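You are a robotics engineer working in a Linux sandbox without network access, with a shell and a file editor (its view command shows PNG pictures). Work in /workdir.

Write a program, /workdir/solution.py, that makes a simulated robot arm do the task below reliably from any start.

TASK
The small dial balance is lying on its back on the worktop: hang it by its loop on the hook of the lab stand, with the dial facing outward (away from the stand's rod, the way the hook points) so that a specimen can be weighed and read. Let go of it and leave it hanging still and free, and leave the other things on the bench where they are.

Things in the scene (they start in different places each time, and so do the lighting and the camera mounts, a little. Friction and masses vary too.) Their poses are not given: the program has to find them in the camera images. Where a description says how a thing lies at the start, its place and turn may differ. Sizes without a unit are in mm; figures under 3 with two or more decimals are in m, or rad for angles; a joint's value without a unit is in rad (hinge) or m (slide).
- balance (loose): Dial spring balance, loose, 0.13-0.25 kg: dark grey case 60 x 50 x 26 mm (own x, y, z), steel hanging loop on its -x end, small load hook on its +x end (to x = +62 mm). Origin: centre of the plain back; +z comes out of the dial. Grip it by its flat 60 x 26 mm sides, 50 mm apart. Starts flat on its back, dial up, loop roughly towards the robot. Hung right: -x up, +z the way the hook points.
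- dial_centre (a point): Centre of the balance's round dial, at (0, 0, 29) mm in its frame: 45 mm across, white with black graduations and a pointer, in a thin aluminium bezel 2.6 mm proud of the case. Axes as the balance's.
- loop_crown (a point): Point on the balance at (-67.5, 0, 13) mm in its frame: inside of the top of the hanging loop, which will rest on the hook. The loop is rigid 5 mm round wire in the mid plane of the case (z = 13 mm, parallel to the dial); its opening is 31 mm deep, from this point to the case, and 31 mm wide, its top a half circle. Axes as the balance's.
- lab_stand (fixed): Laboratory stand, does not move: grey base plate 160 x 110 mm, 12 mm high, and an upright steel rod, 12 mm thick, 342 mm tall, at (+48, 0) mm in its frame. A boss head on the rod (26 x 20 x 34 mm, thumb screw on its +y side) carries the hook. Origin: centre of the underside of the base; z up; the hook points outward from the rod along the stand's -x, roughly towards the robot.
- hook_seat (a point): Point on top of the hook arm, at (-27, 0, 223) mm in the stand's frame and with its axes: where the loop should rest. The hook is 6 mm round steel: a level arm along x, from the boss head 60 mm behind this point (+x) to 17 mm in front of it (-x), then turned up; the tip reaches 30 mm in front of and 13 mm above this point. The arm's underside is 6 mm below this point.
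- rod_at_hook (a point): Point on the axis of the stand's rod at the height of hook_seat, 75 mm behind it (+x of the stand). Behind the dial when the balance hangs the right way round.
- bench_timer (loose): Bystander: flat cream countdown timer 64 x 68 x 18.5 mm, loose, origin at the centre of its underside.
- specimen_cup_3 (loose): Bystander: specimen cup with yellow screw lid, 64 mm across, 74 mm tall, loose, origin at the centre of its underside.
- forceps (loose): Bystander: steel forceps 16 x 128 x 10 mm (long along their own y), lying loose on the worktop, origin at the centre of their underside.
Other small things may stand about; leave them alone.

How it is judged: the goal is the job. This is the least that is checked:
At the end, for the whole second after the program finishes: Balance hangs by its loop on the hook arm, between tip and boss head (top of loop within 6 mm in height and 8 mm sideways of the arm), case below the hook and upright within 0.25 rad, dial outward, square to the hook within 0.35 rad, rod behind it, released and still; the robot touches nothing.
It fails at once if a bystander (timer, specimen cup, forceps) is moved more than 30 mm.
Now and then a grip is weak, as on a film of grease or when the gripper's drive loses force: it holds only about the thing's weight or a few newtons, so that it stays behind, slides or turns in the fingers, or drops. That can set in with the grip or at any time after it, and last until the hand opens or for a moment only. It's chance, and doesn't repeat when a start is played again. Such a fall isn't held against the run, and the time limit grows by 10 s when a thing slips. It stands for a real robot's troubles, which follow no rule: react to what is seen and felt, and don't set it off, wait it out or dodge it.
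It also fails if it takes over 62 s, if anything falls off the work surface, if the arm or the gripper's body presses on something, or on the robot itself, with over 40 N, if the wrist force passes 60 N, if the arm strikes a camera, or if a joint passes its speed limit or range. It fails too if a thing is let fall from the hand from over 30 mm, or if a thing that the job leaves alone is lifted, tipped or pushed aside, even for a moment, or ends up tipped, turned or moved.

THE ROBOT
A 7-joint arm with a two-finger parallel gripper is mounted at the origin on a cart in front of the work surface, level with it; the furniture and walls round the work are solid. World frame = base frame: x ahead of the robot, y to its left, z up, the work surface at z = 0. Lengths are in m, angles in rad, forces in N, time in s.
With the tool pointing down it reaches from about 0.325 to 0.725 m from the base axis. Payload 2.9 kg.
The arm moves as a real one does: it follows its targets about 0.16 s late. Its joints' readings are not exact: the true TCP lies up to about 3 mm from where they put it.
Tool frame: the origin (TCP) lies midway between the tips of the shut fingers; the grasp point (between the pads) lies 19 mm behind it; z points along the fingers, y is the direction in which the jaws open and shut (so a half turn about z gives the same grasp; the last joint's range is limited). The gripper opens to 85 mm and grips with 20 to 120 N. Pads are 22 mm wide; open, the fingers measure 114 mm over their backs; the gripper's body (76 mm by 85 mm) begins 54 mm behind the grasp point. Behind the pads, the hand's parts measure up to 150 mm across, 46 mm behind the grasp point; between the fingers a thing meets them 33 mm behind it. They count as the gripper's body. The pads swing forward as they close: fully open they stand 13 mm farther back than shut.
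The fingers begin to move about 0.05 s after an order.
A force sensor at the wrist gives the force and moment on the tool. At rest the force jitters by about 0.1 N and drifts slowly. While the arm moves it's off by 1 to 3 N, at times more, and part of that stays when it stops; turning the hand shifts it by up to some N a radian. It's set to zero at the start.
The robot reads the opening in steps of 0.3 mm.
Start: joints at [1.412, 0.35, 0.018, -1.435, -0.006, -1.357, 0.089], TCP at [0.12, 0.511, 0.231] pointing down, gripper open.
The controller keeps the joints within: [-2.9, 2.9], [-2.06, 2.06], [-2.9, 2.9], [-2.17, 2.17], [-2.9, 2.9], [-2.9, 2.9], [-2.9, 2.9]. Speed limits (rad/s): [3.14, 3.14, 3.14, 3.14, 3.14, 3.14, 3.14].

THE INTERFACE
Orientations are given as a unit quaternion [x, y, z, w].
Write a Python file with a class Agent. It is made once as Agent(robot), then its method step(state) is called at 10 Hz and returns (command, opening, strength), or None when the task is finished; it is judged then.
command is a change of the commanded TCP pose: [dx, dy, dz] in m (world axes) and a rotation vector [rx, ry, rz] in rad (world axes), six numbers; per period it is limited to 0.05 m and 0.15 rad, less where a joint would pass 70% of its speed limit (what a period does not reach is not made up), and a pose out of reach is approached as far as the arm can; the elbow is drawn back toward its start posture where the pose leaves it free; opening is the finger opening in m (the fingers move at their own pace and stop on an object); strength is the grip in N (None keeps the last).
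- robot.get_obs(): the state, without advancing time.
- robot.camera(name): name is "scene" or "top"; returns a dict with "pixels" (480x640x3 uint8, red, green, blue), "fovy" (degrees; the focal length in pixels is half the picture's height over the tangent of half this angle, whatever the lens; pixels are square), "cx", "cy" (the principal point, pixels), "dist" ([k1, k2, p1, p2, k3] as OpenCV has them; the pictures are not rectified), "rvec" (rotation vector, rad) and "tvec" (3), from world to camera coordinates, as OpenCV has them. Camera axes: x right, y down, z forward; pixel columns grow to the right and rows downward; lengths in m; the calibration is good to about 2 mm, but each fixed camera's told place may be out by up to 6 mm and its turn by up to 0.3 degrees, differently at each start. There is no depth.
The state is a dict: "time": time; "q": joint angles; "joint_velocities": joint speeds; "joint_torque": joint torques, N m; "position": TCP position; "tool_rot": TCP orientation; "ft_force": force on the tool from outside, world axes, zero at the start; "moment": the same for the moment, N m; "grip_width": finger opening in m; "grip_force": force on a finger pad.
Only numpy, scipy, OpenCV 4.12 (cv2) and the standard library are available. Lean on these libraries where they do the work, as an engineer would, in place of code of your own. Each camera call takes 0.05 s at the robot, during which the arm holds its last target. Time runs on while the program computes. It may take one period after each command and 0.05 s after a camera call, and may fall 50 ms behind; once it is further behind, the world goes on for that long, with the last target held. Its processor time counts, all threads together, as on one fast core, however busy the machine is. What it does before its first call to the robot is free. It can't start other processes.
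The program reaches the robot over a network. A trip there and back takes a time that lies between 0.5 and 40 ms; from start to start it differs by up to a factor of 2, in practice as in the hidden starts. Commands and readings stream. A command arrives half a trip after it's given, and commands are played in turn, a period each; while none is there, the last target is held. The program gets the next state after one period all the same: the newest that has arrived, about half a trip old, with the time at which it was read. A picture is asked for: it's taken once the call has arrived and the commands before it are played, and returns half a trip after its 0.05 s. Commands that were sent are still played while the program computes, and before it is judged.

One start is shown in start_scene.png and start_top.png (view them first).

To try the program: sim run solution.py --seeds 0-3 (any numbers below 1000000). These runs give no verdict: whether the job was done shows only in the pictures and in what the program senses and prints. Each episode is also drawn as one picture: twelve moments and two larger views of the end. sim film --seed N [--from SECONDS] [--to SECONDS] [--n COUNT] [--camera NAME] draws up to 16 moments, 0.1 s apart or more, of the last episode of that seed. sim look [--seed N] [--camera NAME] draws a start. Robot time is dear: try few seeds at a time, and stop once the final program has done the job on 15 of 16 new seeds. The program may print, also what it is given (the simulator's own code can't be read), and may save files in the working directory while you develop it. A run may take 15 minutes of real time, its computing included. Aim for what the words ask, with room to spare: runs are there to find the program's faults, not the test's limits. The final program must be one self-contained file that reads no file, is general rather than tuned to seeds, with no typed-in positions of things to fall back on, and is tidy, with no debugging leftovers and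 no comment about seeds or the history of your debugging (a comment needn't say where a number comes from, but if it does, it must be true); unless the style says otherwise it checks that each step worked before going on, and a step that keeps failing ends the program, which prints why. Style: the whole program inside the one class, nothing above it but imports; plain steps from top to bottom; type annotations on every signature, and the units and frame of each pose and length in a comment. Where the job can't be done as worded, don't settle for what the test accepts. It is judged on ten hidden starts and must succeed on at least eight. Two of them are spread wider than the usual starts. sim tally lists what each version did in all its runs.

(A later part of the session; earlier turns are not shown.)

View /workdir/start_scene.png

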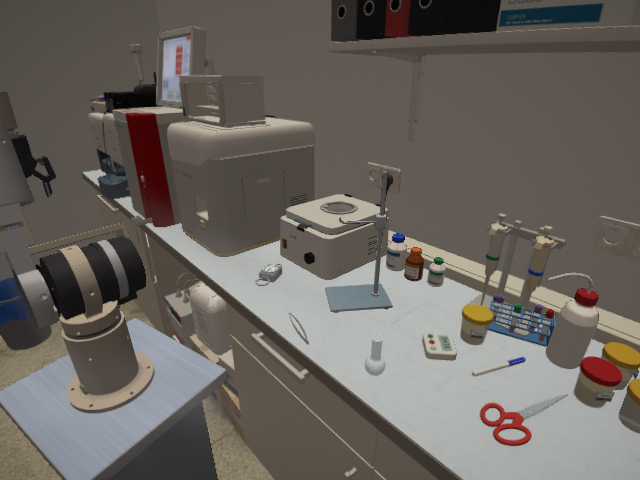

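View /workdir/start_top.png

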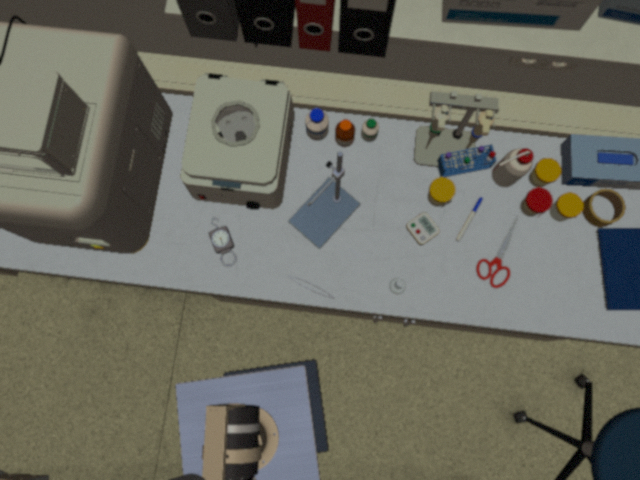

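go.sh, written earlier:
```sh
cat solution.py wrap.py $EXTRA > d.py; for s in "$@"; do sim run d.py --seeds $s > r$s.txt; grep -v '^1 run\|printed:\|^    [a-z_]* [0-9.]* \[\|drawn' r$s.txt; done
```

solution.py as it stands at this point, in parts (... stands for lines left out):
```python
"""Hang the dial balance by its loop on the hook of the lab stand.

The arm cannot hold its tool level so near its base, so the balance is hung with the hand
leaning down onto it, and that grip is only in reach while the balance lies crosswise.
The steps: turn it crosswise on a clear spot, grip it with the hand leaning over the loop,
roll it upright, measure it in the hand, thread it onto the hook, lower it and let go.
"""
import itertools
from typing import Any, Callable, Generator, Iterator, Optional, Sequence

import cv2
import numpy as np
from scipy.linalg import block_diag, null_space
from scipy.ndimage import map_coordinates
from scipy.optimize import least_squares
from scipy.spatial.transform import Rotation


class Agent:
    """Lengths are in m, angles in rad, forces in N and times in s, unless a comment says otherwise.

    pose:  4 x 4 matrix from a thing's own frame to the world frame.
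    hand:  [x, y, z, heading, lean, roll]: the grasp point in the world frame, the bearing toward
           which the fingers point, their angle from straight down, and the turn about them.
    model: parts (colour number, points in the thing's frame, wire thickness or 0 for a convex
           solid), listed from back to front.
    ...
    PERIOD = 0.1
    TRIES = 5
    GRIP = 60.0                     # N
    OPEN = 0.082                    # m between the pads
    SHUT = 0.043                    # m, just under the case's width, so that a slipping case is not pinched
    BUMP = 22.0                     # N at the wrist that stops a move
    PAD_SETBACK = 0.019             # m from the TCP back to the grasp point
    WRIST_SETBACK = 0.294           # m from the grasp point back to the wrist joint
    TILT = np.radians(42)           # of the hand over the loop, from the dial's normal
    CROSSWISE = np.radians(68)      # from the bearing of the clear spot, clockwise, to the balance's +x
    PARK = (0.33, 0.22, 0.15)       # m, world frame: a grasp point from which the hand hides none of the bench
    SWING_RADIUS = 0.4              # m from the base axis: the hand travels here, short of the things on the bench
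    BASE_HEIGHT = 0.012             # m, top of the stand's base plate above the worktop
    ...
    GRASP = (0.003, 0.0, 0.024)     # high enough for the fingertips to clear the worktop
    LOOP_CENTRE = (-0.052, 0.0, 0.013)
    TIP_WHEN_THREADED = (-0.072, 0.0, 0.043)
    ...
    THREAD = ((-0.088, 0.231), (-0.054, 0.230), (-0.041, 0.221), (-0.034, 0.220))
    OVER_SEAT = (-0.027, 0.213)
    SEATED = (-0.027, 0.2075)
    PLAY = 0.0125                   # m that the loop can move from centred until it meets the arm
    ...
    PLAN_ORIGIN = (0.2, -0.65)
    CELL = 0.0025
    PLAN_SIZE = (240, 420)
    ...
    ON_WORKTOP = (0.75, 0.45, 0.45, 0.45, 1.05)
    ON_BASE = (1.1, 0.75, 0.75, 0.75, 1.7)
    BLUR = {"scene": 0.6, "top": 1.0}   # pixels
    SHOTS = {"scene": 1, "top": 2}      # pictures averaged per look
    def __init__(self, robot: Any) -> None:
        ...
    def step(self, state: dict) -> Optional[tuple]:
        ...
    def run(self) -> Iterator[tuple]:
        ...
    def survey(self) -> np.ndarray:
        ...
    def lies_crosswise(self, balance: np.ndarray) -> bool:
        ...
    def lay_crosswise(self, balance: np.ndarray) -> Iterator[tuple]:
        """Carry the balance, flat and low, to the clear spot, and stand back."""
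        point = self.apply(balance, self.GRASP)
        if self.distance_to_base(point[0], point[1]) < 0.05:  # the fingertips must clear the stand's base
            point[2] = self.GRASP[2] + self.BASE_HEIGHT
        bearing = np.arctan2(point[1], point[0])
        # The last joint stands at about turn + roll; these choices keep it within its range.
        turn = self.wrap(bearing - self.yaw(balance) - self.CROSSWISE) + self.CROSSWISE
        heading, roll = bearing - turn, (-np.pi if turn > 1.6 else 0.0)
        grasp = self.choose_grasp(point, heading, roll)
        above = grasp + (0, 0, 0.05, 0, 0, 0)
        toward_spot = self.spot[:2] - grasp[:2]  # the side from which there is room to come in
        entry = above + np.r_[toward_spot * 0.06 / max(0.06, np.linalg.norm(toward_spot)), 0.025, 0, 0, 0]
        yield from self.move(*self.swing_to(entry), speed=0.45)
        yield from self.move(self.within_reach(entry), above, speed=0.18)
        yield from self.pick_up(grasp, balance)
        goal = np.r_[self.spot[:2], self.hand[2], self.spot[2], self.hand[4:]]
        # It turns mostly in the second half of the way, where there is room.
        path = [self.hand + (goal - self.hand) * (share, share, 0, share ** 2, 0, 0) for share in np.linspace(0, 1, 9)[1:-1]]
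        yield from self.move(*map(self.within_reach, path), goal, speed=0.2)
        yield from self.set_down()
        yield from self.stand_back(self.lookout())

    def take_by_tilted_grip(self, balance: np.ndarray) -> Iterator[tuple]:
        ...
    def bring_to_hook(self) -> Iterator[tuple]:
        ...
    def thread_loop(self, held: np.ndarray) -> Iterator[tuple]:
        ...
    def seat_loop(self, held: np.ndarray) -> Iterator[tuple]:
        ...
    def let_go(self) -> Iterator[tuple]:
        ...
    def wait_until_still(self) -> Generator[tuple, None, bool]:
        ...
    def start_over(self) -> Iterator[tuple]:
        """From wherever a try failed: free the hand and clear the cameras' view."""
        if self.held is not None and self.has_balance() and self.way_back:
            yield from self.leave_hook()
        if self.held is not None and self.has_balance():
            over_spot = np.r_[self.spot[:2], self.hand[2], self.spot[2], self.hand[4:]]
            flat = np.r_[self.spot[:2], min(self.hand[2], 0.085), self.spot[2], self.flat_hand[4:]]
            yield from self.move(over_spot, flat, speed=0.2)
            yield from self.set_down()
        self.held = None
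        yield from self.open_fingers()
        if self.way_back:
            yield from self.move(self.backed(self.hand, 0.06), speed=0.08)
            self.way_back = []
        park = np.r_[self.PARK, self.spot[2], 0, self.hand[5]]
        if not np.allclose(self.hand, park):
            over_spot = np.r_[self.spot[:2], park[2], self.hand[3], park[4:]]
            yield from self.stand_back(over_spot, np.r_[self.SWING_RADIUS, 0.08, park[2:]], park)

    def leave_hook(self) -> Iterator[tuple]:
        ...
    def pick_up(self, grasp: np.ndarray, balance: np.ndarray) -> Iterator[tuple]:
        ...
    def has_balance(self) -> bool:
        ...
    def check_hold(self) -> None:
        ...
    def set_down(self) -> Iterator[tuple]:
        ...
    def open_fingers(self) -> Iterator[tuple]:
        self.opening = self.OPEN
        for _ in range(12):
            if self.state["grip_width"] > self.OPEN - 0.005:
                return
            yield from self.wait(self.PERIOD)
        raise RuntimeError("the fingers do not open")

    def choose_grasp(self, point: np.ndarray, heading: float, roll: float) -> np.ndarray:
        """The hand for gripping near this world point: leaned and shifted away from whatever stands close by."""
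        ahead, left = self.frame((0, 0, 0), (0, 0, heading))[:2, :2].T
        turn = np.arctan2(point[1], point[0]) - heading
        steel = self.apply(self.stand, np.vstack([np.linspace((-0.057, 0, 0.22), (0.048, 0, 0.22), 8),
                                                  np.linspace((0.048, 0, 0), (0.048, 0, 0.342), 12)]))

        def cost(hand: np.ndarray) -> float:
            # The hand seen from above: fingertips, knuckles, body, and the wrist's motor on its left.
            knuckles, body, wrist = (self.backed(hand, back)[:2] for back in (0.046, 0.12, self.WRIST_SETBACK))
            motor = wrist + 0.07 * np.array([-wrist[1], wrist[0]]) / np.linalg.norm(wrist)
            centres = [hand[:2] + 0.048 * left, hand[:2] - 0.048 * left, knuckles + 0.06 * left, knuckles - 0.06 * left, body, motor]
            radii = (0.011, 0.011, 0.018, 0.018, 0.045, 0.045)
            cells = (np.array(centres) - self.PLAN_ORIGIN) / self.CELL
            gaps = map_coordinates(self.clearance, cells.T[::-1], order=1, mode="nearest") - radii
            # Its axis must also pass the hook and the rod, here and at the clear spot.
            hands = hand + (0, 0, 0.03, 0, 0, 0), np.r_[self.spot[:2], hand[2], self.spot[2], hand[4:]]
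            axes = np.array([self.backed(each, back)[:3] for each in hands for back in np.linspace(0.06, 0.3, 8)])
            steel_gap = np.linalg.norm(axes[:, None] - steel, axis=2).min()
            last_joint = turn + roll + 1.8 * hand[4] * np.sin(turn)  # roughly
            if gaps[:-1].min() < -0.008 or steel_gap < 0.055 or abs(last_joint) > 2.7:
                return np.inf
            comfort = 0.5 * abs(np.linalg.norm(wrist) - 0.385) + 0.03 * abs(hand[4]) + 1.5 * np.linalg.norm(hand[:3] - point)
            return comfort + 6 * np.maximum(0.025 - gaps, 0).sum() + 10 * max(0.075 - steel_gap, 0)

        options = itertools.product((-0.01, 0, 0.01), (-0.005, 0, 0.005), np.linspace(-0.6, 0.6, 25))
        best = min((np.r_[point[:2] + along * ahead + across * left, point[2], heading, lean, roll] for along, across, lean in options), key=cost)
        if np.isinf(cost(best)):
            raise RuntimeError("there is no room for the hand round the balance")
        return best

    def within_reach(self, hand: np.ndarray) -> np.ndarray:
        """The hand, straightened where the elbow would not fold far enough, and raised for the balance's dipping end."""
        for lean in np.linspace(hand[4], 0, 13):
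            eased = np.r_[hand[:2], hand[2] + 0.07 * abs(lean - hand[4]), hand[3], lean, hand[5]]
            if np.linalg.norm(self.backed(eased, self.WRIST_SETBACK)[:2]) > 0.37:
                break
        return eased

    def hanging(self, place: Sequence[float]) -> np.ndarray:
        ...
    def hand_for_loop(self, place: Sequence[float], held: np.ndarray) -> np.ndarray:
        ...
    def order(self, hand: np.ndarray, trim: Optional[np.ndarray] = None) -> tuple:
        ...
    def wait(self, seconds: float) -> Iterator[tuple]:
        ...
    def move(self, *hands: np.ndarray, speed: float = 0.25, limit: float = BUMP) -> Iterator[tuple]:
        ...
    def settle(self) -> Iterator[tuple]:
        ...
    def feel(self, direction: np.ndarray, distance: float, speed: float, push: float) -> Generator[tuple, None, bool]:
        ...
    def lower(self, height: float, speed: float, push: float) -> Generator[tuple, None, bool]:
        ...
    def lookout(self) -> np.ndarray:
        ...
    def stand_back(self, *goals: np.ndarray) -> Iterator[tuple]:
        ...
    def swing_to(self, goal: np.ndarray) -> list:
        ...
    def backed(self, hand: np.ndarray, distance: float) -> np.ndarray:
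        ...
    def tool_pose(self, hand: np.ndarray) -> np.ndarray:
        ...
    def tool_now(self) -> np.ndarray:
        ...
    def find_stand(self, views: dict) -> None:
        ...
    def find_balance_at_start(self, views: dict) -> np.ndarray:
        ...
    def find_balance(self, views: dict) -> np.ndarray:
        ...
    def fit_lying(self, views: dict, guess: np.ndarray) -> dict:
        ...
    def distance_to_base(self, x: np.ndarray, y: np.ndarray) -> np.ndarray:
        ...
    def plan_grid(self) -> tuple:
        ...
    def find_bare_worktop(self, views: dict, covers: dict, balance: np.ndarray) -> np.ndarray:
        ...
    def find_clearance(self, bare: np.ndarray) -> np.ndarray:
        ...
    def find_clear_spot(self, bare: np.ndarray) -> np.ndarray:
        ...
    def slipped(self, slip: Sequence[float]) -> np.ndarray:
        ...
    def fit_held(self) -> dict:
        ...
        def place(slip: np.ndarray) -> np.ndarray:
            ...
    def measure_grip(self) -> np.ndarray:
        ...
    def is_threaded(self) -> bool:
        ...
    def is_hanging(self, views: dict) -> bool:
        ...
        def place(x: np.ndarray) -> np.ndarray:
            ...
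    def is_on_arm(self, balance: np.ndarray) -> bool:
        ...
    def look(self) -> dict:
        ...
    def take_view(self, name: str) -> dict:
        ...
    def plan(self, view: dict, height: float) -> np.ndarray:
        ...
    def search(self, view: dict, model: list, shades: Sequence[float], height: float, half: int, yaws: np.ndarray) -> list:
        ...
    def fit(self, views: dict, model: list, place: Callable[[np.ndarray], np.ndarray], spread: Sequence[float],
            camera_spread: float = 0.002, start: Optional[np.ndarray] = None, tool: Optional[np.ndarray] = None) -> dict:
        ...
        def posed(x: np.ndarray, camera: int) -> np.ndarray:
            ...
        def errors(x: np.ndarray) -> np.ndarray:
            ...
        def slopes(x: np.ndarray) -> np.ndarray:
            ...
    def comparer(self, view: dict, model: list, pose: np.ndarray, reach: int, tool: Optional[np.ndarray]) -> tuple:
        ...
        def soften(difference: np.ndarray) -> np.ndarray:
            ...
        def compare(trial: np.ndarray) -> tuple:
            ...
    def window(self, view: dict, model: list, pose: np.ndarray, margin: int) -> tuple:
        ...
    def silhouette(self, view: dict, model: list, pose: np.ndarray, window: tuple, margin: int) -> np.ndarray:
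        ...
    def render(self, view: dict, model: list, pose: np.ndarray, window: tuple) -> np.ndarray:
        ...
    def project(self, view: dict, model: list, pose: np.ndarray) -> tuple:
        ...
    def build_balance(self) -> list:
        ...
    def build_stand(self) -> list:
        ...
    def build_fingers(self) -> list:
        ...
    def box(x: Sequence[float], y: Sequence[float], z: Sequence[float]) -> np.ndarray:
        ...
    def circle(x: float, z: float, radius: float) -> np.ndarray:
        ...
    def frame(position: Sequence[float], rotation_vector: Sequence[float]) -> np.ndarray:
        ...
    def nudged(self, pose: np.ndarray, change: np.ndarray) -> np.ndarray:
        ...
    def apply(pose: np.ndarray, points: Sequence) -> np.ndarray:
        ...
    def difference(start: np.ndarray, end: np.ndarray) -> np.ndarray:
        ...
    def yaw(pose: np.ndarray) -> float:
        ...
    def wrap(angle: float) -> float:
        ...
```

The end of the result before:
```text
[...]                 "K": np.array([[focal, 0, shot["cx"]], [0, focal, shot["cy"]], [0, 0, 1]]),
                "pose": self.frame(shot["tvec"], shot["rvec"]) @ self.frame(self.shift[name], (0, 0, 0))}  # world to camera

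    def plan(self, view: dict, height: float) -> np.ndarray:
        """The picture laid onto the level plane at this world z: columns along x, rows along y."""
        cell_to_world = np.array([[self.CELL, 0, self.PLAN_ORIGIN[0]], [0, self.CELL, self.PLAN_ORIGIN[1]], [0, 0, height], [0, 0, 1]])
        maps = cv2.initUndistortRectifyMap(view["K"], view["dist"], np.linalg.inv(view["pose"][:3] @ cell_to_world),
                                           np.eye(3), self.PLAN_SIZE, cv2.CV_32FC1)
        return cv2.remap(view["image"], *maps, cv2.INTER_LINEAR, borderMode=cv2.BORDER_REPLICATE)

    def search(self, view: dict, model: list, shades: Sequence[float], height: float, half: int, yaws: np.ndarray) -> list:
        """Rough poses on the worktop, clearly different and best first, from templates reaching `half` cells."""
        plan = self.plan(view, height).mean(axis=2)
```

```bash
cd /workdir && python - <<'E'
s=open('solution.py').read()
i=s.index('import itertools')
s=s[i:]
s=s.replace('''    """Lengths are in m, angles in rad, forces in N''','''    """Hangs the dial balance by its loop on the hook of the lab stand.

    The arm cannot hold its tool level so near its base, so the balance is hung with the hand
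    leaning down onto it, and that grip is only in reach while the balance lies crosswise.
    The steps: turn it crosswise on a clear spot, grip it with the hand leaning over the loop,
    roll it upright, measure it in the hand, thread it onto the hook, lower it and let go.

    Lengths are in m, angles in rad, forces in N''')
open('solution.py','w').write(s)
E
head -30 solution.py; EXTRA=inj.py bash go.sh 220
```

```text
import itertools
from typing import Any, Callable, Generator, Iterator, Optional, Sequence

import cv2
import numpy as np
from scipy.linalg import block_diag, null_space
from scipy.ndimage import map_coordinates
from scipy.optimize import least_squares
from scipy.spatial.transform import Rotation


class Agent:
    """Hangs the dial balance by its loop on the hook of the lab stand.

    The arm cannot hold its tool level so near its base, so the balance is hung with the hand
    leaning down onto it, and that grip is only in reach while the balance lies crosswise.
    The steps: turn it crosswise on a clear spot, grip it with the hand leaning over the loop,
    roll it upright, measure it in the hand, thread it onto the hook, lower it and let go.

    Lengths are in m, angles in rad, forces in N and times in s, unless a comment says otherwise.

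    pose:  4 x 4 matrix from a thing's own frame to the world frame.
    hand:  [x, y, z, heading, lean, roll]: the grasp point in the world frame, the bearing toward
           which the fingers point, their angle from straight down, and the turn about them.
    model: parts (colour number, points in the thing's frame, wire thickness or 0 for a convex
           solid), listed from back to front.
    view:  a picture with its calibration.
    """

    PERIOD = 0.1
seed 220: stopped at 32.37 s: the arm or the gripper's body pressed on something with over 40 N (gripper body on mini_centrifuge_c14) (32.37 s, 4.42 s of it while the program computed)
  peaks (forces smoothed over 0.04 s; joint_speed as a share of its limit): {'wrist_N': 62.85, 'joint_speed': 0.68}
      lower True 7.0 mm above limit [-3.25  0.38  9.36] err [-0.18  0.28  2.01] trim [-1.83 -1.9   0.  ]
      lying [0.47 0.   0.  ] -1.14 [(-1.12, 0.73), (-1.14, 0.73)]
      slow settle 17.4 18.4 [ 0.84  0.58 -0.31 -2.07 -0.8  -0.8  -0.8 ]
      inject 24.475 0.048708 64.2
      weak 24.6 bring_to_hook 8.6 0.0499
      inject 24.575 0.049896 8.6
      weak over 24.7 bring_to_hook 0.0 0.0502
      weak 24.8 bring_to_hook 0.0 0.0478
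    Try 1 failed at 24.9 s: the balance slipped out of the fingers.
      weak over 24.9 start_over 0.0 0.0431
      lying [ 0.5  -0.21  0.01] 1.77 [(-1.49, 0.65), (1.77, 0.64)]
```

```bash
cd /workdir && cat r220.txt; sim film --seed 220 --from 24 --to 32.4 --n 12
```

```text
seed 220: stopped at 32.37 s: the arm or the gripper's body pressed on something with over 40 N (gripper body on mini_centrifuge_c14) (32.37 s, 4.42 s of it while the program computed)
  peaks (forces smoothed over 0.04 s; joint_speed as a share of its limit): {'wrist_N': 62.85, 'joint_speed': 0.68}
  printed:
    lay_crosswise 0.0 [ 1.41  0.35  0.02 -1.43 -0.01 -1.36  0.09]
      lower True 7.0 mm above limit [-3.25  0.38  9.36] err [-0.18  0.28  2.01] trim [-1.83 -1.9   0.  ]
      lying [0.47 0.   0.  ] -1.14 [(-1.12, 0.73), (-1.14, 0.73)]
    take_by_tilted_grip 15.6 [ 0.74  0.39 -0.13 -1.97 -0.5  -0.99 -1.04]
      slow settle 17.4 18.4 [ 0.84  0.58 -0.31 -2.07 -0.8  -0.8  -0.8 ]
    bring_to_hook 20.9 [ 0.8   0.65 -0.39 -2.08 -0.85 -0.69 -0.8 ]
      inject 24.475 0.048708 64.2
      weak 24.6 bring_to_hook 8.6 0.0499
      inject 24.575 0.049896 8.6
      weak over 24.7 bring_to_hook 0.0 0.0502
      weak 24.8 bring_to_hook 0.0 0.0478
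    Try 1 failed at 24.9 s: the balance slipped out of the fingers.
    start_over 24.9 [ 1.08  0.75 -1.16 -2.15 -0.29 -0.25  1.4 ]
      weak over 24.9 start_over 0.0 0.0431
      lying [ 0.5  -0.21  0.01] 1.77 [(-1.49, 0.65), (1.77, 0.64)]
    lay_crosswise 27.5 [ 1.04  0.29 -0.39 -1.85  0.15 -1.07  1.81]
seed 220 drawn, picture: /workdir/pics/film_114_220.png
1 run
picture: /workdir/pics/part_4_220.png
```

View /workdir/pics/part_4_220.png

```bash
cd /workdir && sim look --seed 220 --camera top; cat sp.py; ls data | wc -l
```

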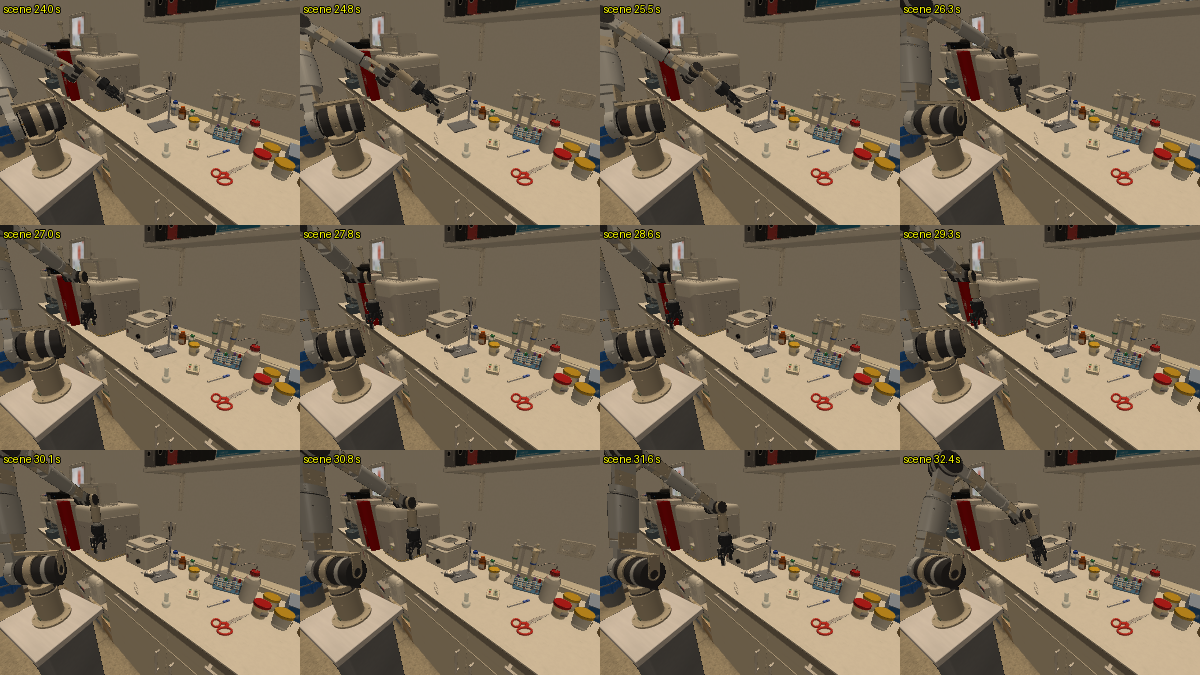

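```text
picture: /workdir/pics/look_2.png
from ov import *
from multiprocessing import Pool
def one(f):
    d=pickle.load(open(f,'rb'));d['top']=d['top'][:2];a=Agent(Rob(d['st'],d))
    B=a.survey();P=a.apply(B,a.GRASP);t=time.process_time();g=a.choose_grasp(P,a.yaw(B),0);t=time.process_time()-t
    im=a.plan(a.look()['top'],0).clip(0,255).astype(np.uint8);im[a.clearance<0,0]=200
    C=lambda p:tuple(int(v) for v in (p[:2]-a.PLAN_ORIGIN)/a.CELL);l=np.array([-np.sin(g[3]),np.cos(g[3])])
    k=a.backed(g,.046)[:2];w=a.backed(g,.294)[:2];m=w+.07*np.array([-w[1],w[0]])/np.linalg.norm(w)
    for p,r in((k+.06*l,.018),(k-.06*l,.018),(a.backed(g,.12),.045),(m,.045),(a.spot,.004)): cv2.circle(im,C(p),int(r/a.CELL),(0,0,255))
    im=cv2.resize(im[120:400,20:200].transpose(1,0,2)[::-1,::-1],None,fx=1.6,fy=1.6);cv2.putText(im,f[6:9],(5,20),0,.6,(255,255,0))
    return int(f[6:9]),'%s %s lean %.2f shift %s %.2fs spot %s'%(f[6:9],P[:2],g[4],((g[:2]-P[:2])*1e3).round(),t,a.spot[:2]),im
R=Pool(4).map(one,sorted(glob.glob('data/s*.pkl')))
for r in R: print(r[1])
R=[r[2] for r in R if r[0] in(0,14,19,20,221,222,208,13,10,15,103,212,205,239,235,206,23,217,8,5)]
cv2.imwrite('a.png',np.vstack([np.hstack(R[i:i+4]) for i in range(0,20,4)])[...,::-1])
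90
```

```bash
cd /workdir && cat ov.py | head -30; cat > sp2.py <<'E'
from ov import *
d=pickle.load(open('data/s220.pkl','rb'));d['top']=d['top'][:2];a=Agent(Rob(d['st'],d))
B=a.survey();print(B[:3,3],a.stand[:3,3],a.yaw(a.stand),a.spot)
B=a.frame((.5,-.21,.012),(0,0,1.77));P=a.apply(B,a.GRASP);bearing=np.arctan2(P[1],P[0])
turn = a.wrap(bearing - a.yaw(B) - a.CROSSWISE) + a.CROSSWISE;print(turn)
g=a.choose_grasp(P,bearing-turn,-np.pi if turn>1.6 else 0);print(g)
ims=[]
for n in('top','scene'):
    im=a.plan(a.look()[n],0).clip(0,255).astype(np.uint8);im[a.clearance<0,0]=220
    C=lambda p:tuple(int(v) for v in (p[:2]-a.PLAN_ORIGIN)/a.CELL);l=np.array([-np.sin(g[3]),np.cos(g[3])])
    k=a.backed(g,.046)[:2];w=a.backed(g,.294)[:2];m=w+.07*np.array([-w[1],w[0]])/np.linalg.norm(w)
    for p,r in((k+.06*l,.018),(k-.06*l,.018),(a.backed(g,.12),.045),(m,.045),(a.spot,.004)): cv2.circle(im,C(p),int(r/a.CELL),(0,0,255))
    ims.append(cv2.resize(im[120:400,20:220].transpose(1,0,2)[::-1,::-1],None,fx=2.5,fy=2.5))
cv2.imwrite('a.png',np.hstack(ims)[...,::-1])
E
OMP_NUM_THREADS=1 python sp2.py
```

View /workdir/a.png

```text
from off import *
def overlay(a,view,model,pose,size,z,tool=None):
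    uv,_=a.project(view,model,pose);c=((uv.min(0)+uv.max(0))/2).astype(int)-size//2
    im=cv2.resize(view['image'][c[1]:c[1]+size,c[0]:c[0]+size],None,fx=z,fy=z,interpolation=cv2.INTER_CUBIC).clip(0,255)
    im=(im*240/np.percentile(im,99)).clip(0,255).astype(np.uint8)
    for m,P,col in [(model,pose,(255,0,0)),(a.stand_model[2:],a.stand,(0,0,255))]+([(a.finger_model,tool,(0,255,0))] if tool is not None else []):
      for part in m:
        u=np.int32(((a.project(view,[part],P)[0]-c+.5)*z-.5)*16);w=part[2]
        cv2.polylines(im,[u if w else cv2.convexHull(u)],not w,col,1,cv2.LINE_AA,4)
    return im
if __name__=='__main__':
    log,pics,shift,S=pickle.load(open('data/run5893.pkl','rb'))
    r=Rob(*pics['start'][:2]);a=A(r);a.survey()
    r.sh=pics['staged'][1];B=a.find_balance(a.look());a.held=np.linalg.inv(a.tool_pose(pics['grip2'][2]))@B
    ims=[]
    for t in ['pre','contact','end3']:
        a.state,r.sh,_=pics[t]
        if t[0]=='e': a.is_hanging(a.look())
        else: a.fit_held()
        ims.append(np.vstack([overlay(a,v,a.balance_model,a.last['pose'],75,8,a.tool_now()) for v in a.look().values()]))
    cv2.imwrite('a.png',np.hstack(ims)[...,::-1])
[0.517 0.047 0.   ] [ 0.55 -0.27  0.  ] -0.5891079698058034 [ 0.465  0.    -1.187]
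4.1201470949312755
[ 0.496 -0.218  0.036 -4.513 -0.4   -3.142]
```

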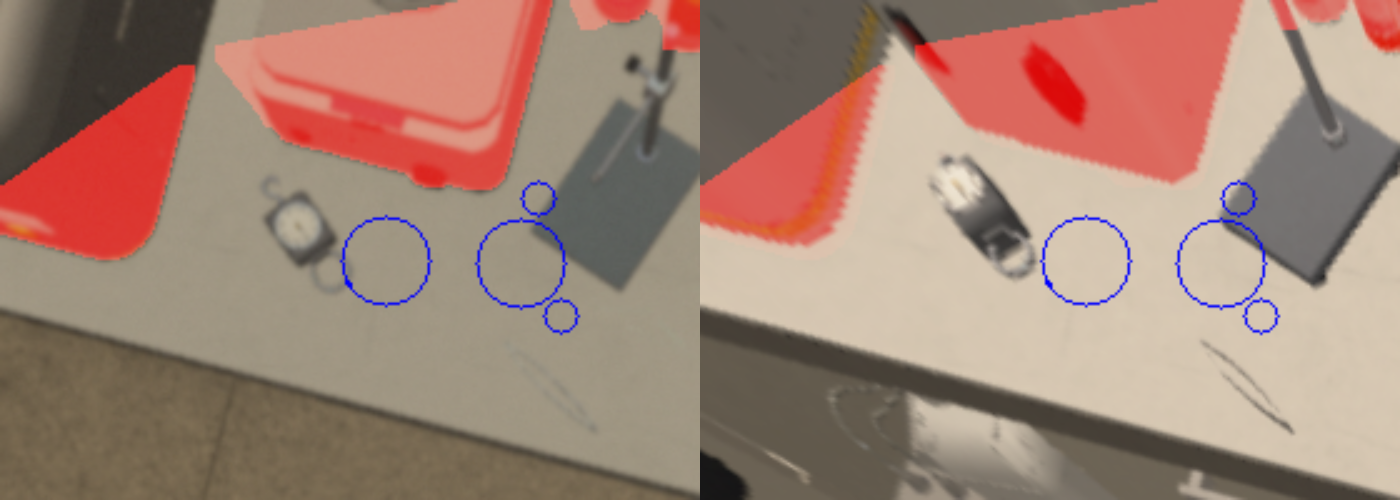

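```bash
cd /workdir && cp solution.py prev.py && python - <<'E'
s=open('solution.py').read()
a=s.index('        toward_spot = self.spot[:2] - grasp[:2]');b=s.index('        yield from self.set_down()\n        yield from self.stand_back(self.lookout())')
s=s[:a]+'''        entry = self.choose_entry(above)
        yield from self.move(*self.swing_to(entry), speed=0.45)
        yield from self.move(entry, above, speed=0.18)
        yield from self.pick_up(grasp, balance)
        yield from self.move(*self.choose_route(self.hand), speed=0.2)
'''+s[b:]
a=s.index('    def choose_grasp');b=s.index('    def within_reach')
s=s[:a]+'''    # ------------------------------------------------------------------ choosing places for the hand

    def choose_grasp(self, point: np.ndarray, heading: float, roll: float) -> np.ndarray:
        """The hand for gripping near this world point: leaned and shifted away from whatever stands close by."""
        ahead, left = self.frame((0, 0, 0), (0, 0, heading))[:2, :2].T
        turn = np.arctan2(point[1], point[0]) - heading

        def cost(hand: np.ndarray) -> float:
            gaps = self.gaps(hand)
            steel_gap = self.steel_gap(hand + (0, 0, 0.03, 0, 0, 0), np.r_[self.spot[:2], hand[2], self.spot[2], hand[4:]])
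            last_joint = turn + roll + 1.8 * hand[4] * np.sin(turn)  # roughly
            if gaps[:-1].min() < -0.008 or steel_gap < 0.055 or abs(last_joint) > 2.7:
                return np.inf
            wrist_radius = np.linalg.norm(self.backed(hand, self.WRIST_SETBACK)[:2])
            comfort = 0.5 * abs(wrist_radius - 0.385) + 0.03 * abs(hand[4]) + 1.5 * np.linalg.norm(hand[:3] - point)
            return comfort + self.crowding(gaps, steel_gap)

        options = itertools.product((-0.01, 0, 0.01), (-0.005, 0, 0.005), np.linspace(-0.6, 0.6, 25))
        best = min((np.r_[point[:2] + along * ahead + across * left, point[2], heading, lean, roll] for along, across, lean in options), key=cost)
        if np.isinf(cost(best)):
            raise RuntimeError("there is no room for the hand round the balance")
        return best

    def choose_entry(self, above: np.ndarray) -> np.ndarray:
        """The hand from which to come in over the balance: toward the clear spot, or where there is more room."""
        toward_spot = np.r_[self.spot[:2] - above[:2], 0]
        toward_spot *= 0.06 / max(0.06, np.linalg.norm(toward_spot))
        options = []
        for swerve in np.linspace(-1.5, 1.5, 7):
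            entry = self.within_reach(above + np.r_[self.apply(self.frame((0, 0, 0.025), (0, 0, swerve)), toward_spot), 0, 0, 0])
            options.append((0.05 * abs(swerve) + self.crowding(self.gaps(entry), self.steel_gap(entry)), entry))
        return min(options, key=lambda option: option[0])[1]

    def choose_route(self, start: np.ndarray) -> np.ndarray:
        """Hands from the start to the clear spot, turning late, and bowed toward the robot where things stand close by."""
        goal = np.r_[self.spot[:2], start[2], self.spot[2], start[4:]]
        options = []
        for bow, lateness in itertools.product((0, 0.03, 0.06, 0.09), (2, 3)):
            route = []
            for share in np.linspace(0, 1, 9)[1:-1]:
                hand = start + (goal - start) * (share, share, 0, share ** lateness, 0, 0)
                radius = np.linalg.norm(hand[:2])
                hand[:2] *= 1 - np.clip(radius - self.SWING_RADIUS, 0, bow * np.sin(np.pi * share)) / radius
                route.append(self.within_reach(hand))
            worst = max(self.crowding(self.gaps(hand), self.steel_gap(hand)) for hand in route)
            options.append((bow + 0.03 * lateness + worst, np.array([*route, goal])))
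        return min(options, key=lambda option: option[0])[1]

    def gaps(self, hand: np.ndarray) -> np.ndarray:
        """Seen from above, the room round the two fingertips, the two knuckles, the body and the wrist's motor."""
        left = np.array([-np.sin(hand[3]), np.cos(hand[3])])
        knuckles, body, wrist = (self.backed(hand, back)[:2] for back in (0.046, 0.12, self.WRIST_SETBACK))
        motor = wrist + 0.07 * np.array([-wrist[1], wrist[0]]) / np.linalg.norm(wrist)
        centres = [hand[:2] + 0.048 * left, hand[:2] - 0.048 * left, knuckles + 0.06 * left, knuckles - 0.06 * left, body, motor]
        radii = (0.011, 0.011, 0.018, 0.018, 0.045, 0.045)
        cells = (np.array(centres) - self.PLAN_ORIGIN) / self.CELL
        return map_coordinates(self.clearance, cells.T[::-1], order=1, mode="nearest") - radii

    def steel_gap(self, *hands: np.ndarray) -> float:
        """The least distance from the axes of these hands to the stand's hook and rod."""
        steel = self.apply(self.stand, np.vstack([np.linspace((-0.057, 0, 0.22), (0.048, 0, 0.22), 8),
                                                  np.linspace((0.048, 0, 0), (0.048, 0, 0.342), 12)]))
        axes = np.vstack([np.linspace(self.backed(hand, 0.06)[:3], self.backed(hand, 0.3)[:3], 8) for hand in hands])
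        return float(np.linalg.norm(axes[:, None] - steel, axis=2).min())

    @staticmethod
    def crowding(gaps: np.ndarray, steel_gap: float) -> float:
        """A cost that is zero with room all round, and grows as the gaps close."""
        return 6 * np.maximum(0.025 - gaps, 0).sum() + 10 * max(0.075 - steel_gap, 0)

'''+s[b:]
open('solution.py','w').write(s)
E
cat > sp3.py <<'E'
from ov import *
from multiprocessing import Pool
np.set_printoptions(precision=3,suppress=True,linewidth=200)
def one(f):
    f,ov=f
    d=pickle.load(open(f,'rb'));d['top']=d['top'][:2];a=Agent(Rob(d['st'],d))
    B=a.survey()
    if ov: B=a.frame((.5,-.21,.012),(0,0,1.77))
    P=a.apply(B,a.GRASP);bearing=np.arctan2(P[1],P[0]);turn = a.wrap(bearing - a.yaw(B) - a.CROSSWISE) + a.CROSSWISE
    t=time.process_time();g=a.choose_grasp(P,bearing-turn,-np.pi if turn>1.6 else 0);t1=time.process_time()
    ab=g+(0,0,.05,0,0,0);e=a.choose_entry(ab);st=g+(0,0,.022,0,0,0);R=a.choose_route(st);t2=time.process_time()
    ts=a.spot[:2]-g[:2];sw=a.wrap(np.arctan2(*(e-ab)[1::-1])-np.arctan2(*ts[::-1]))
    goal=R[-1];old=[a.within_reach(st+(goal-st)*(s,s,0,s*s,0,0)) for s in np.linspace(0,1,9)[1:-1]]
    mg=lambda H:min(a.gaps(h)[:-1].min() for h in H)*1e3
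    return '%s %s lean %.2f swerve %.1f bow %.0f late %.2f | gap grasp %.0f entry %.0f old %.0f new %.0f  t %.2f %.2f'%(f[6:9],P[:2],g[4],sw,np.linalg.norm(R[3,:2]-old[3][:2])*1e3,R[3,3]-old[3][3],mg([g]),mg([e]),mg(old),mg(R),t1-t,t2-t1)
for r in Pool(4).map(one,[(f,0) for f in sorted(glob.glob('data/s*.pkl'))]+[('data/s220.pkl',1)]): print(r)
E
OMP_NUM_THREADS=1 OPENBLAS_NUM_THREADS=1 python sp3.py
```

```text
000 [0.547 0.102] lean 0.60 swerve 0.0 bow 0 late 0.00 | gap grasp 25 entry 50 old 33 new 33  t 0.03 0.01
001 [0.498 0.03 ] lean 0.40 swerve 0.0 bow 0 late 0.00 | gap grasp 53 entry 81 old 58 new 58  t 0.03 0.01
002 [0.495 0.053] lean 0.40 swerve 0.0 bow 0 late 0.00 | gap grasp 77 entry 94 old 80 new 68  t 0.03 0.01
003 [0.449 0.022] lean 0.25 swerve 0.0 bow 0 late 0.00 | gap grasp 104 entry 101 old 73 new 63  t 0.03 0.01
004 [0.499 0.032] lean 0.40 swerve 0.0 bow 0 late 0.00 | gap grasp 74 entry 101 old 75 new 67  t 0.03 0.01
005 [ 0.455 -0.067] lean 0.30 swerve 0.0 bow 0 late 0.00 | gap grasp 74 entry 89 old 67 new 62  t 0.03 0.01
006 [0.535 0.079] lean 0.55 swerve -0.0 bow 0 late 0.00 | gap grasp 39 entry 65 old 46 new 46  t 0.03 0.01
007 [0.472 0.052] lean 0.30 swerve 0.0 bow 0 late 0.00 | gap grasp 85 entry 80 old 81 new 63  t 0.03 0.01
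008 [ 0.492 -0.142] lean 0.45 swerve 0.0 bow 0 late 0.00 | gap grasp 38 entry 60 old 41 new 41  t 0.03 0.01
009 [0.52  0.064] lean 0.60 swerve 0.0 bow 0 late 0.00 | gap grasp 32 entry 49 old 38 new 38  t 0.03 0.01
010 [ 0.473 -0.195] lean 0.60 swerve 0.0 bow 0 late 0.00 | gap grasp 97 entry 58 old 65 new 65  t 0.03 0.01
011 [0.476 0.001] lean 0.30 swerve 0.0 bow 0 late 0.00 | gap grasp 77 entry 100 old 74 new 65  t 0.03 0.01
012 [0.487 0.018] lean 0.40 swerve 0.0 bow 0 late 0.00 | gap grasp 84 entry 106 old 77 new 68  t 0.03 0.01
013 [0.475 0.082] lean 0.60 swerve 0.0 bow 0 late 0.00 | gap grasp 45 entry 92 old 54 new 54  t 0.03 0.01
014 [0.546 0.111] lean 0.60 swerve 0.0 bow 0 late 0.00 | gap grasp 22 entry 43 old 29 new 29  t 0.03 0.01
015 [ 0.448 -0.213] lean 0.40 swerve 0.0 bow 0 late 0.00 | gap grasp 95 entry 89 old 75 new 67  t 0.03 0.01
016 [ 0.461 -0.084] lean 0.45 swerve 0.0 bow 0 late 0.00 | gap grasp 52 entry 58 old 54 new 54  t 0.03 0.01
017 [ 0.455 -0.076] lean 0.30 swerve 0.0 bow 0 late 0.00 | gap grasp 66 entry 68 old 67 new 62  t 0.03 0.01
018 [0.516 0.053] lean 0.50 swerve 0.0 bow 0 late 0.00 | gap grasp 41 entry 61 old 47 new 47  t 0.03 0.01
019 [0.459 0.141] lean 0.35 swerve 0.0 bow 0 late 0.00 | gap grasp 41 entry 81 old 51 new 51  t 0.03 0.01
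020 [ 0.501 -0.07 ] lean 0.60 swerve 0.0 bow 0 late 0.00 | gap grasp 19 entry 44 old 25 new 25  t 0.03 0.01
021 [0.485 0.034] lean 0.60 swerve 0.0 bow 0 late 0.00 | gap grasp 82 entry 92 old 77 new 74  t 0.03 0.01
022 [0.504 0.074] lean 0.45 swerve 0.0 bow 0 late 0.00 | gap grasp 58 entry 72 old 66 new 66  t 0.03 0.01
023 [0.478 0.089] lean 0.45 swerve -0.0 bow 0 late 0.00 | gap grasp 35 entry 90 old 45 new 45  t 0.03 0.01
103 [ 0.5   -0.102] lean 0.50 swerve 0.0 bow 0 late 0.00 | gap grasp 35 entry 58 old 38 new 38  t 0.03 0.01
200 [0.489 0.051] lean 0.40 swerve 0.0 bow 0 late 0.00 | gap grasp 68 entry 102 old 75 new 67  t 0.03 0.01
201 [0.509 0.086] lean 0.50 swerve 0.0 bow 0 late 0.00 | gap grasp 53 entry 60 old 57 new 57  t 0.03 0.01
202 [0.486 0.045] lean 0.35 swerve 0.0 bow 0 late 0.00 | gap grasp 67 entry 77 old 67 new 67  t 0.03 0.01
203 [0.476 0.086] lean 0.40 swerve 0.0 bow 0 late 0.00 | gap grasp 49 entry 105 old 58 new 58  t 0.03 0.01
204 [ 0.483 -0.073] lean 0.40 swerve -0.0 bow 0 late 0.00 | gap grasp 54 entry 75 old 59 new 59  t 0.03 0.01
205 [ 0.48  -0.188] lean 0.50 swerve 0.0 bow 0 late 0.00 | gap grasp 44 entry 46 old 44 new 44  t 0.03 0.01
206 [ 0.495 -0.061] lean 0.60 swerve 0.0 bow 0 late 0.00 | gap grasp 22 entry 49 old 27 new 27  t 0.03 0.01
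207 [0.509 0.065] lean 0.45 swerve 0.0 bow 0 late 0.00 | gap grasp 53 entry 69 old 58 new 58  t 0.03 0.01
208 [0.534 0.071] lean 0.60 swerve 0.0 bow 0 late 0.00 | gap grasp 14 entry 38 old 21 new 21  t 0.03 0.01
209 [0.508 0.084] lean 0.45 swerve -0.0 bow 0 late 0.00 | gap grasp 56 entry 64 old 60 new 60  t 0.03 0.01
210 [0.503 0.072] lean 0.45 swerve 0.0 bow 0 late 0.00 | gap grasp 52 entry 81 old 62 new 62  t 0.03 0.01
211 [0.481 0.03 ] lean 0.35 swerve 0.0 bow 0 late 0.00 | gap grasp 87 entry 99 old 76 new 66  t 0.03 0.01
212 [ 0.482 -0.216] lean 0.55 swerve 0.0 bow 0 late 0.00 | gap grasp 65 entry 68 old 62 new 62  t 0.03 0.01
213 [0.498 0.063] lean 0.40 swerve 0.0 bow 0 late 0.00 | gap grasp 61 entry 92 old 69 new 68  t 0.03 0.01
214 [0.486 0.021] lean 0.60 swerve 0.0 bow 0 late 0.00 | gap grasp 69 entry 92 old 71 new 71  t 0.03 0.01
215 [0.487 0.003] lean 0.45 swerve 0.0 bow 0 late 0.00 | gap grasp 39 entry 63 old 44 new 44  t 0.03 0.01
216 [0.504 0.038] lean 0.45 swerve 0.0 bow 0 late 0.00 | gap grasp 56 entry 83 old 60 new 60  t 0.03 0.01
217 [0.502 0.106] lean 0.45 swerve 0.0 bow 0 late 0.00 | gap grasp 46 entry 78 old 58 new 58  t 0.03 0.01
218 [ 0.461 -0.101] lean 0.30 swerve -0.0 bow 0 late 0.00 | gap grasp 82 entry 87 old 76 new 65  t 0.03 0.01
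219 [0.471 0.001] lean 0.30 swerve 0.0 bow 0 late 0.00 | gap grasp 90 entry 106 old 72 new 63  t 0.03 0.01
220 [0.519 0.049] lean 0.60 swerve -0.0 bow 0 late 0.00 | gap grasp 34 entry 55 old 39 new 39  t 0.03 0.01
221 [0.5   0.124] lean 0.55 swerve -0.0 bow 0 late 0.00 | gap grasp 24 entry 73 old 34 new 34  t 0.03 0.01
222 [0.488 0.117] lean 0.30 swerve -0.0 bow 30 late 0.00 | gap grasp 5 entry 64 old 19 new 25  t 0.03 0.01
223 [ 0.494 -0.03 ] lean 0.60 swerve 0.0 bow 0 late 0.00 | gap grasp 28 entry 61 old 34 new 34  t 0.03 0.01
224 [0.5   0.046] lean 0.50 swerve 0.0 bow 0 late 0.00 | gap grasp 39 entry 59 old 44 new 44  t 0.03 0.01
225 [0.502 0.092] lean 0.45 swerve 0.0 bow 0 late 0.00 | gap grasp 41 entry 87 old 52 new 52  t 0.03 0.01
226 [0.51  0.014] lean 0.45 swerve 0.0 bow 0 late 0.00 | gap grasp 47 entry 82 old 51 new 51  t 0.03 0.01
227 [ 0.471 -0.174] lean 0.45 swerve 0.0 bow 0 late 0.00 | gap grasp 66 entry 74 old 70 new 70  t 0.03 0.01
228 [0.512 0.039] lean 0.50 swerve 0.0 bow 0 late 0.00 | gap grasp 43 entry 70 old 47 new 47  t 0.03 0.01
229 [0.505 0.072] lean 0.50 swerve 0.0 bow 0 late 0.00 | gap grasp 48 entry 96 old 58 new 58  t 0.03 0.01
230 [0.495 0.011] lean 0.40 swerve 0.0 bow 0 late 0.00 | gap grasp 54 entry 84 old 58 new 58  t 0.03 0.01
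231 [0.505 0.047] lean 0.45 swerve 0.0 bow 0 late 0.00 | gap grasp 65 entry 82 old 69 new 68  t 0.03 0.01
232 [0.484 0.047] lean 0.35 swerve 0.0 bow 0 late 0.00 | gap grasp 77 entry 96 old 79 new 67  t 0.03 0.01
233 [0.498 0.074] lean 0.45 swerve -0.0 bow 0 late 0.00 | gap grasp 51 entry 92 old 61 new 61  t 0.03 0.01
234 [0.493 0.071] lean 0.45 swerve 0.0 bow 0 late 0.00 | gap grasp 48 entry 100 old 57 new 57  t 0.03 0.01
235 [ 0.509 -0.169] lean 0.55 swerve 0.0 bow 0 late 0.00 | gap grasp 30 entry 50 old 38 new 38  t 0.03 0.01
236 [0.481 0.069] lean 0.40 swerve 0.0 bow 0 late 0.00 | gap grasp 71 entry 61 old 72 new 67  t 0.03 0.01
237 [0.485 0.044] lean 0.35 swerve 0.0 bow 0 late 0.00 | gap grasp 65 entry 77 old 66 new 66  t 0.03 0.01
238 [ 0.477 -0.066] lean 0.35 swerve 0.0 bow 0 late 0.00 | gap grasp 59 entry 96 old 65 new 64  t 0.03 0.01
239 [ 0.502 -0.082] lean 0.45 swerve -0.0 bow 0 late 0.00 | gap grasp 42 entry 85 old 52 new 52  t 0.03 0.01
220 [ 0.499 -0.207] lean -0.40 swerve 0.5 bow 90 late 0.00 | gap grasp 20 entry 26 old 2 new 29  t 0.03 0.01
```

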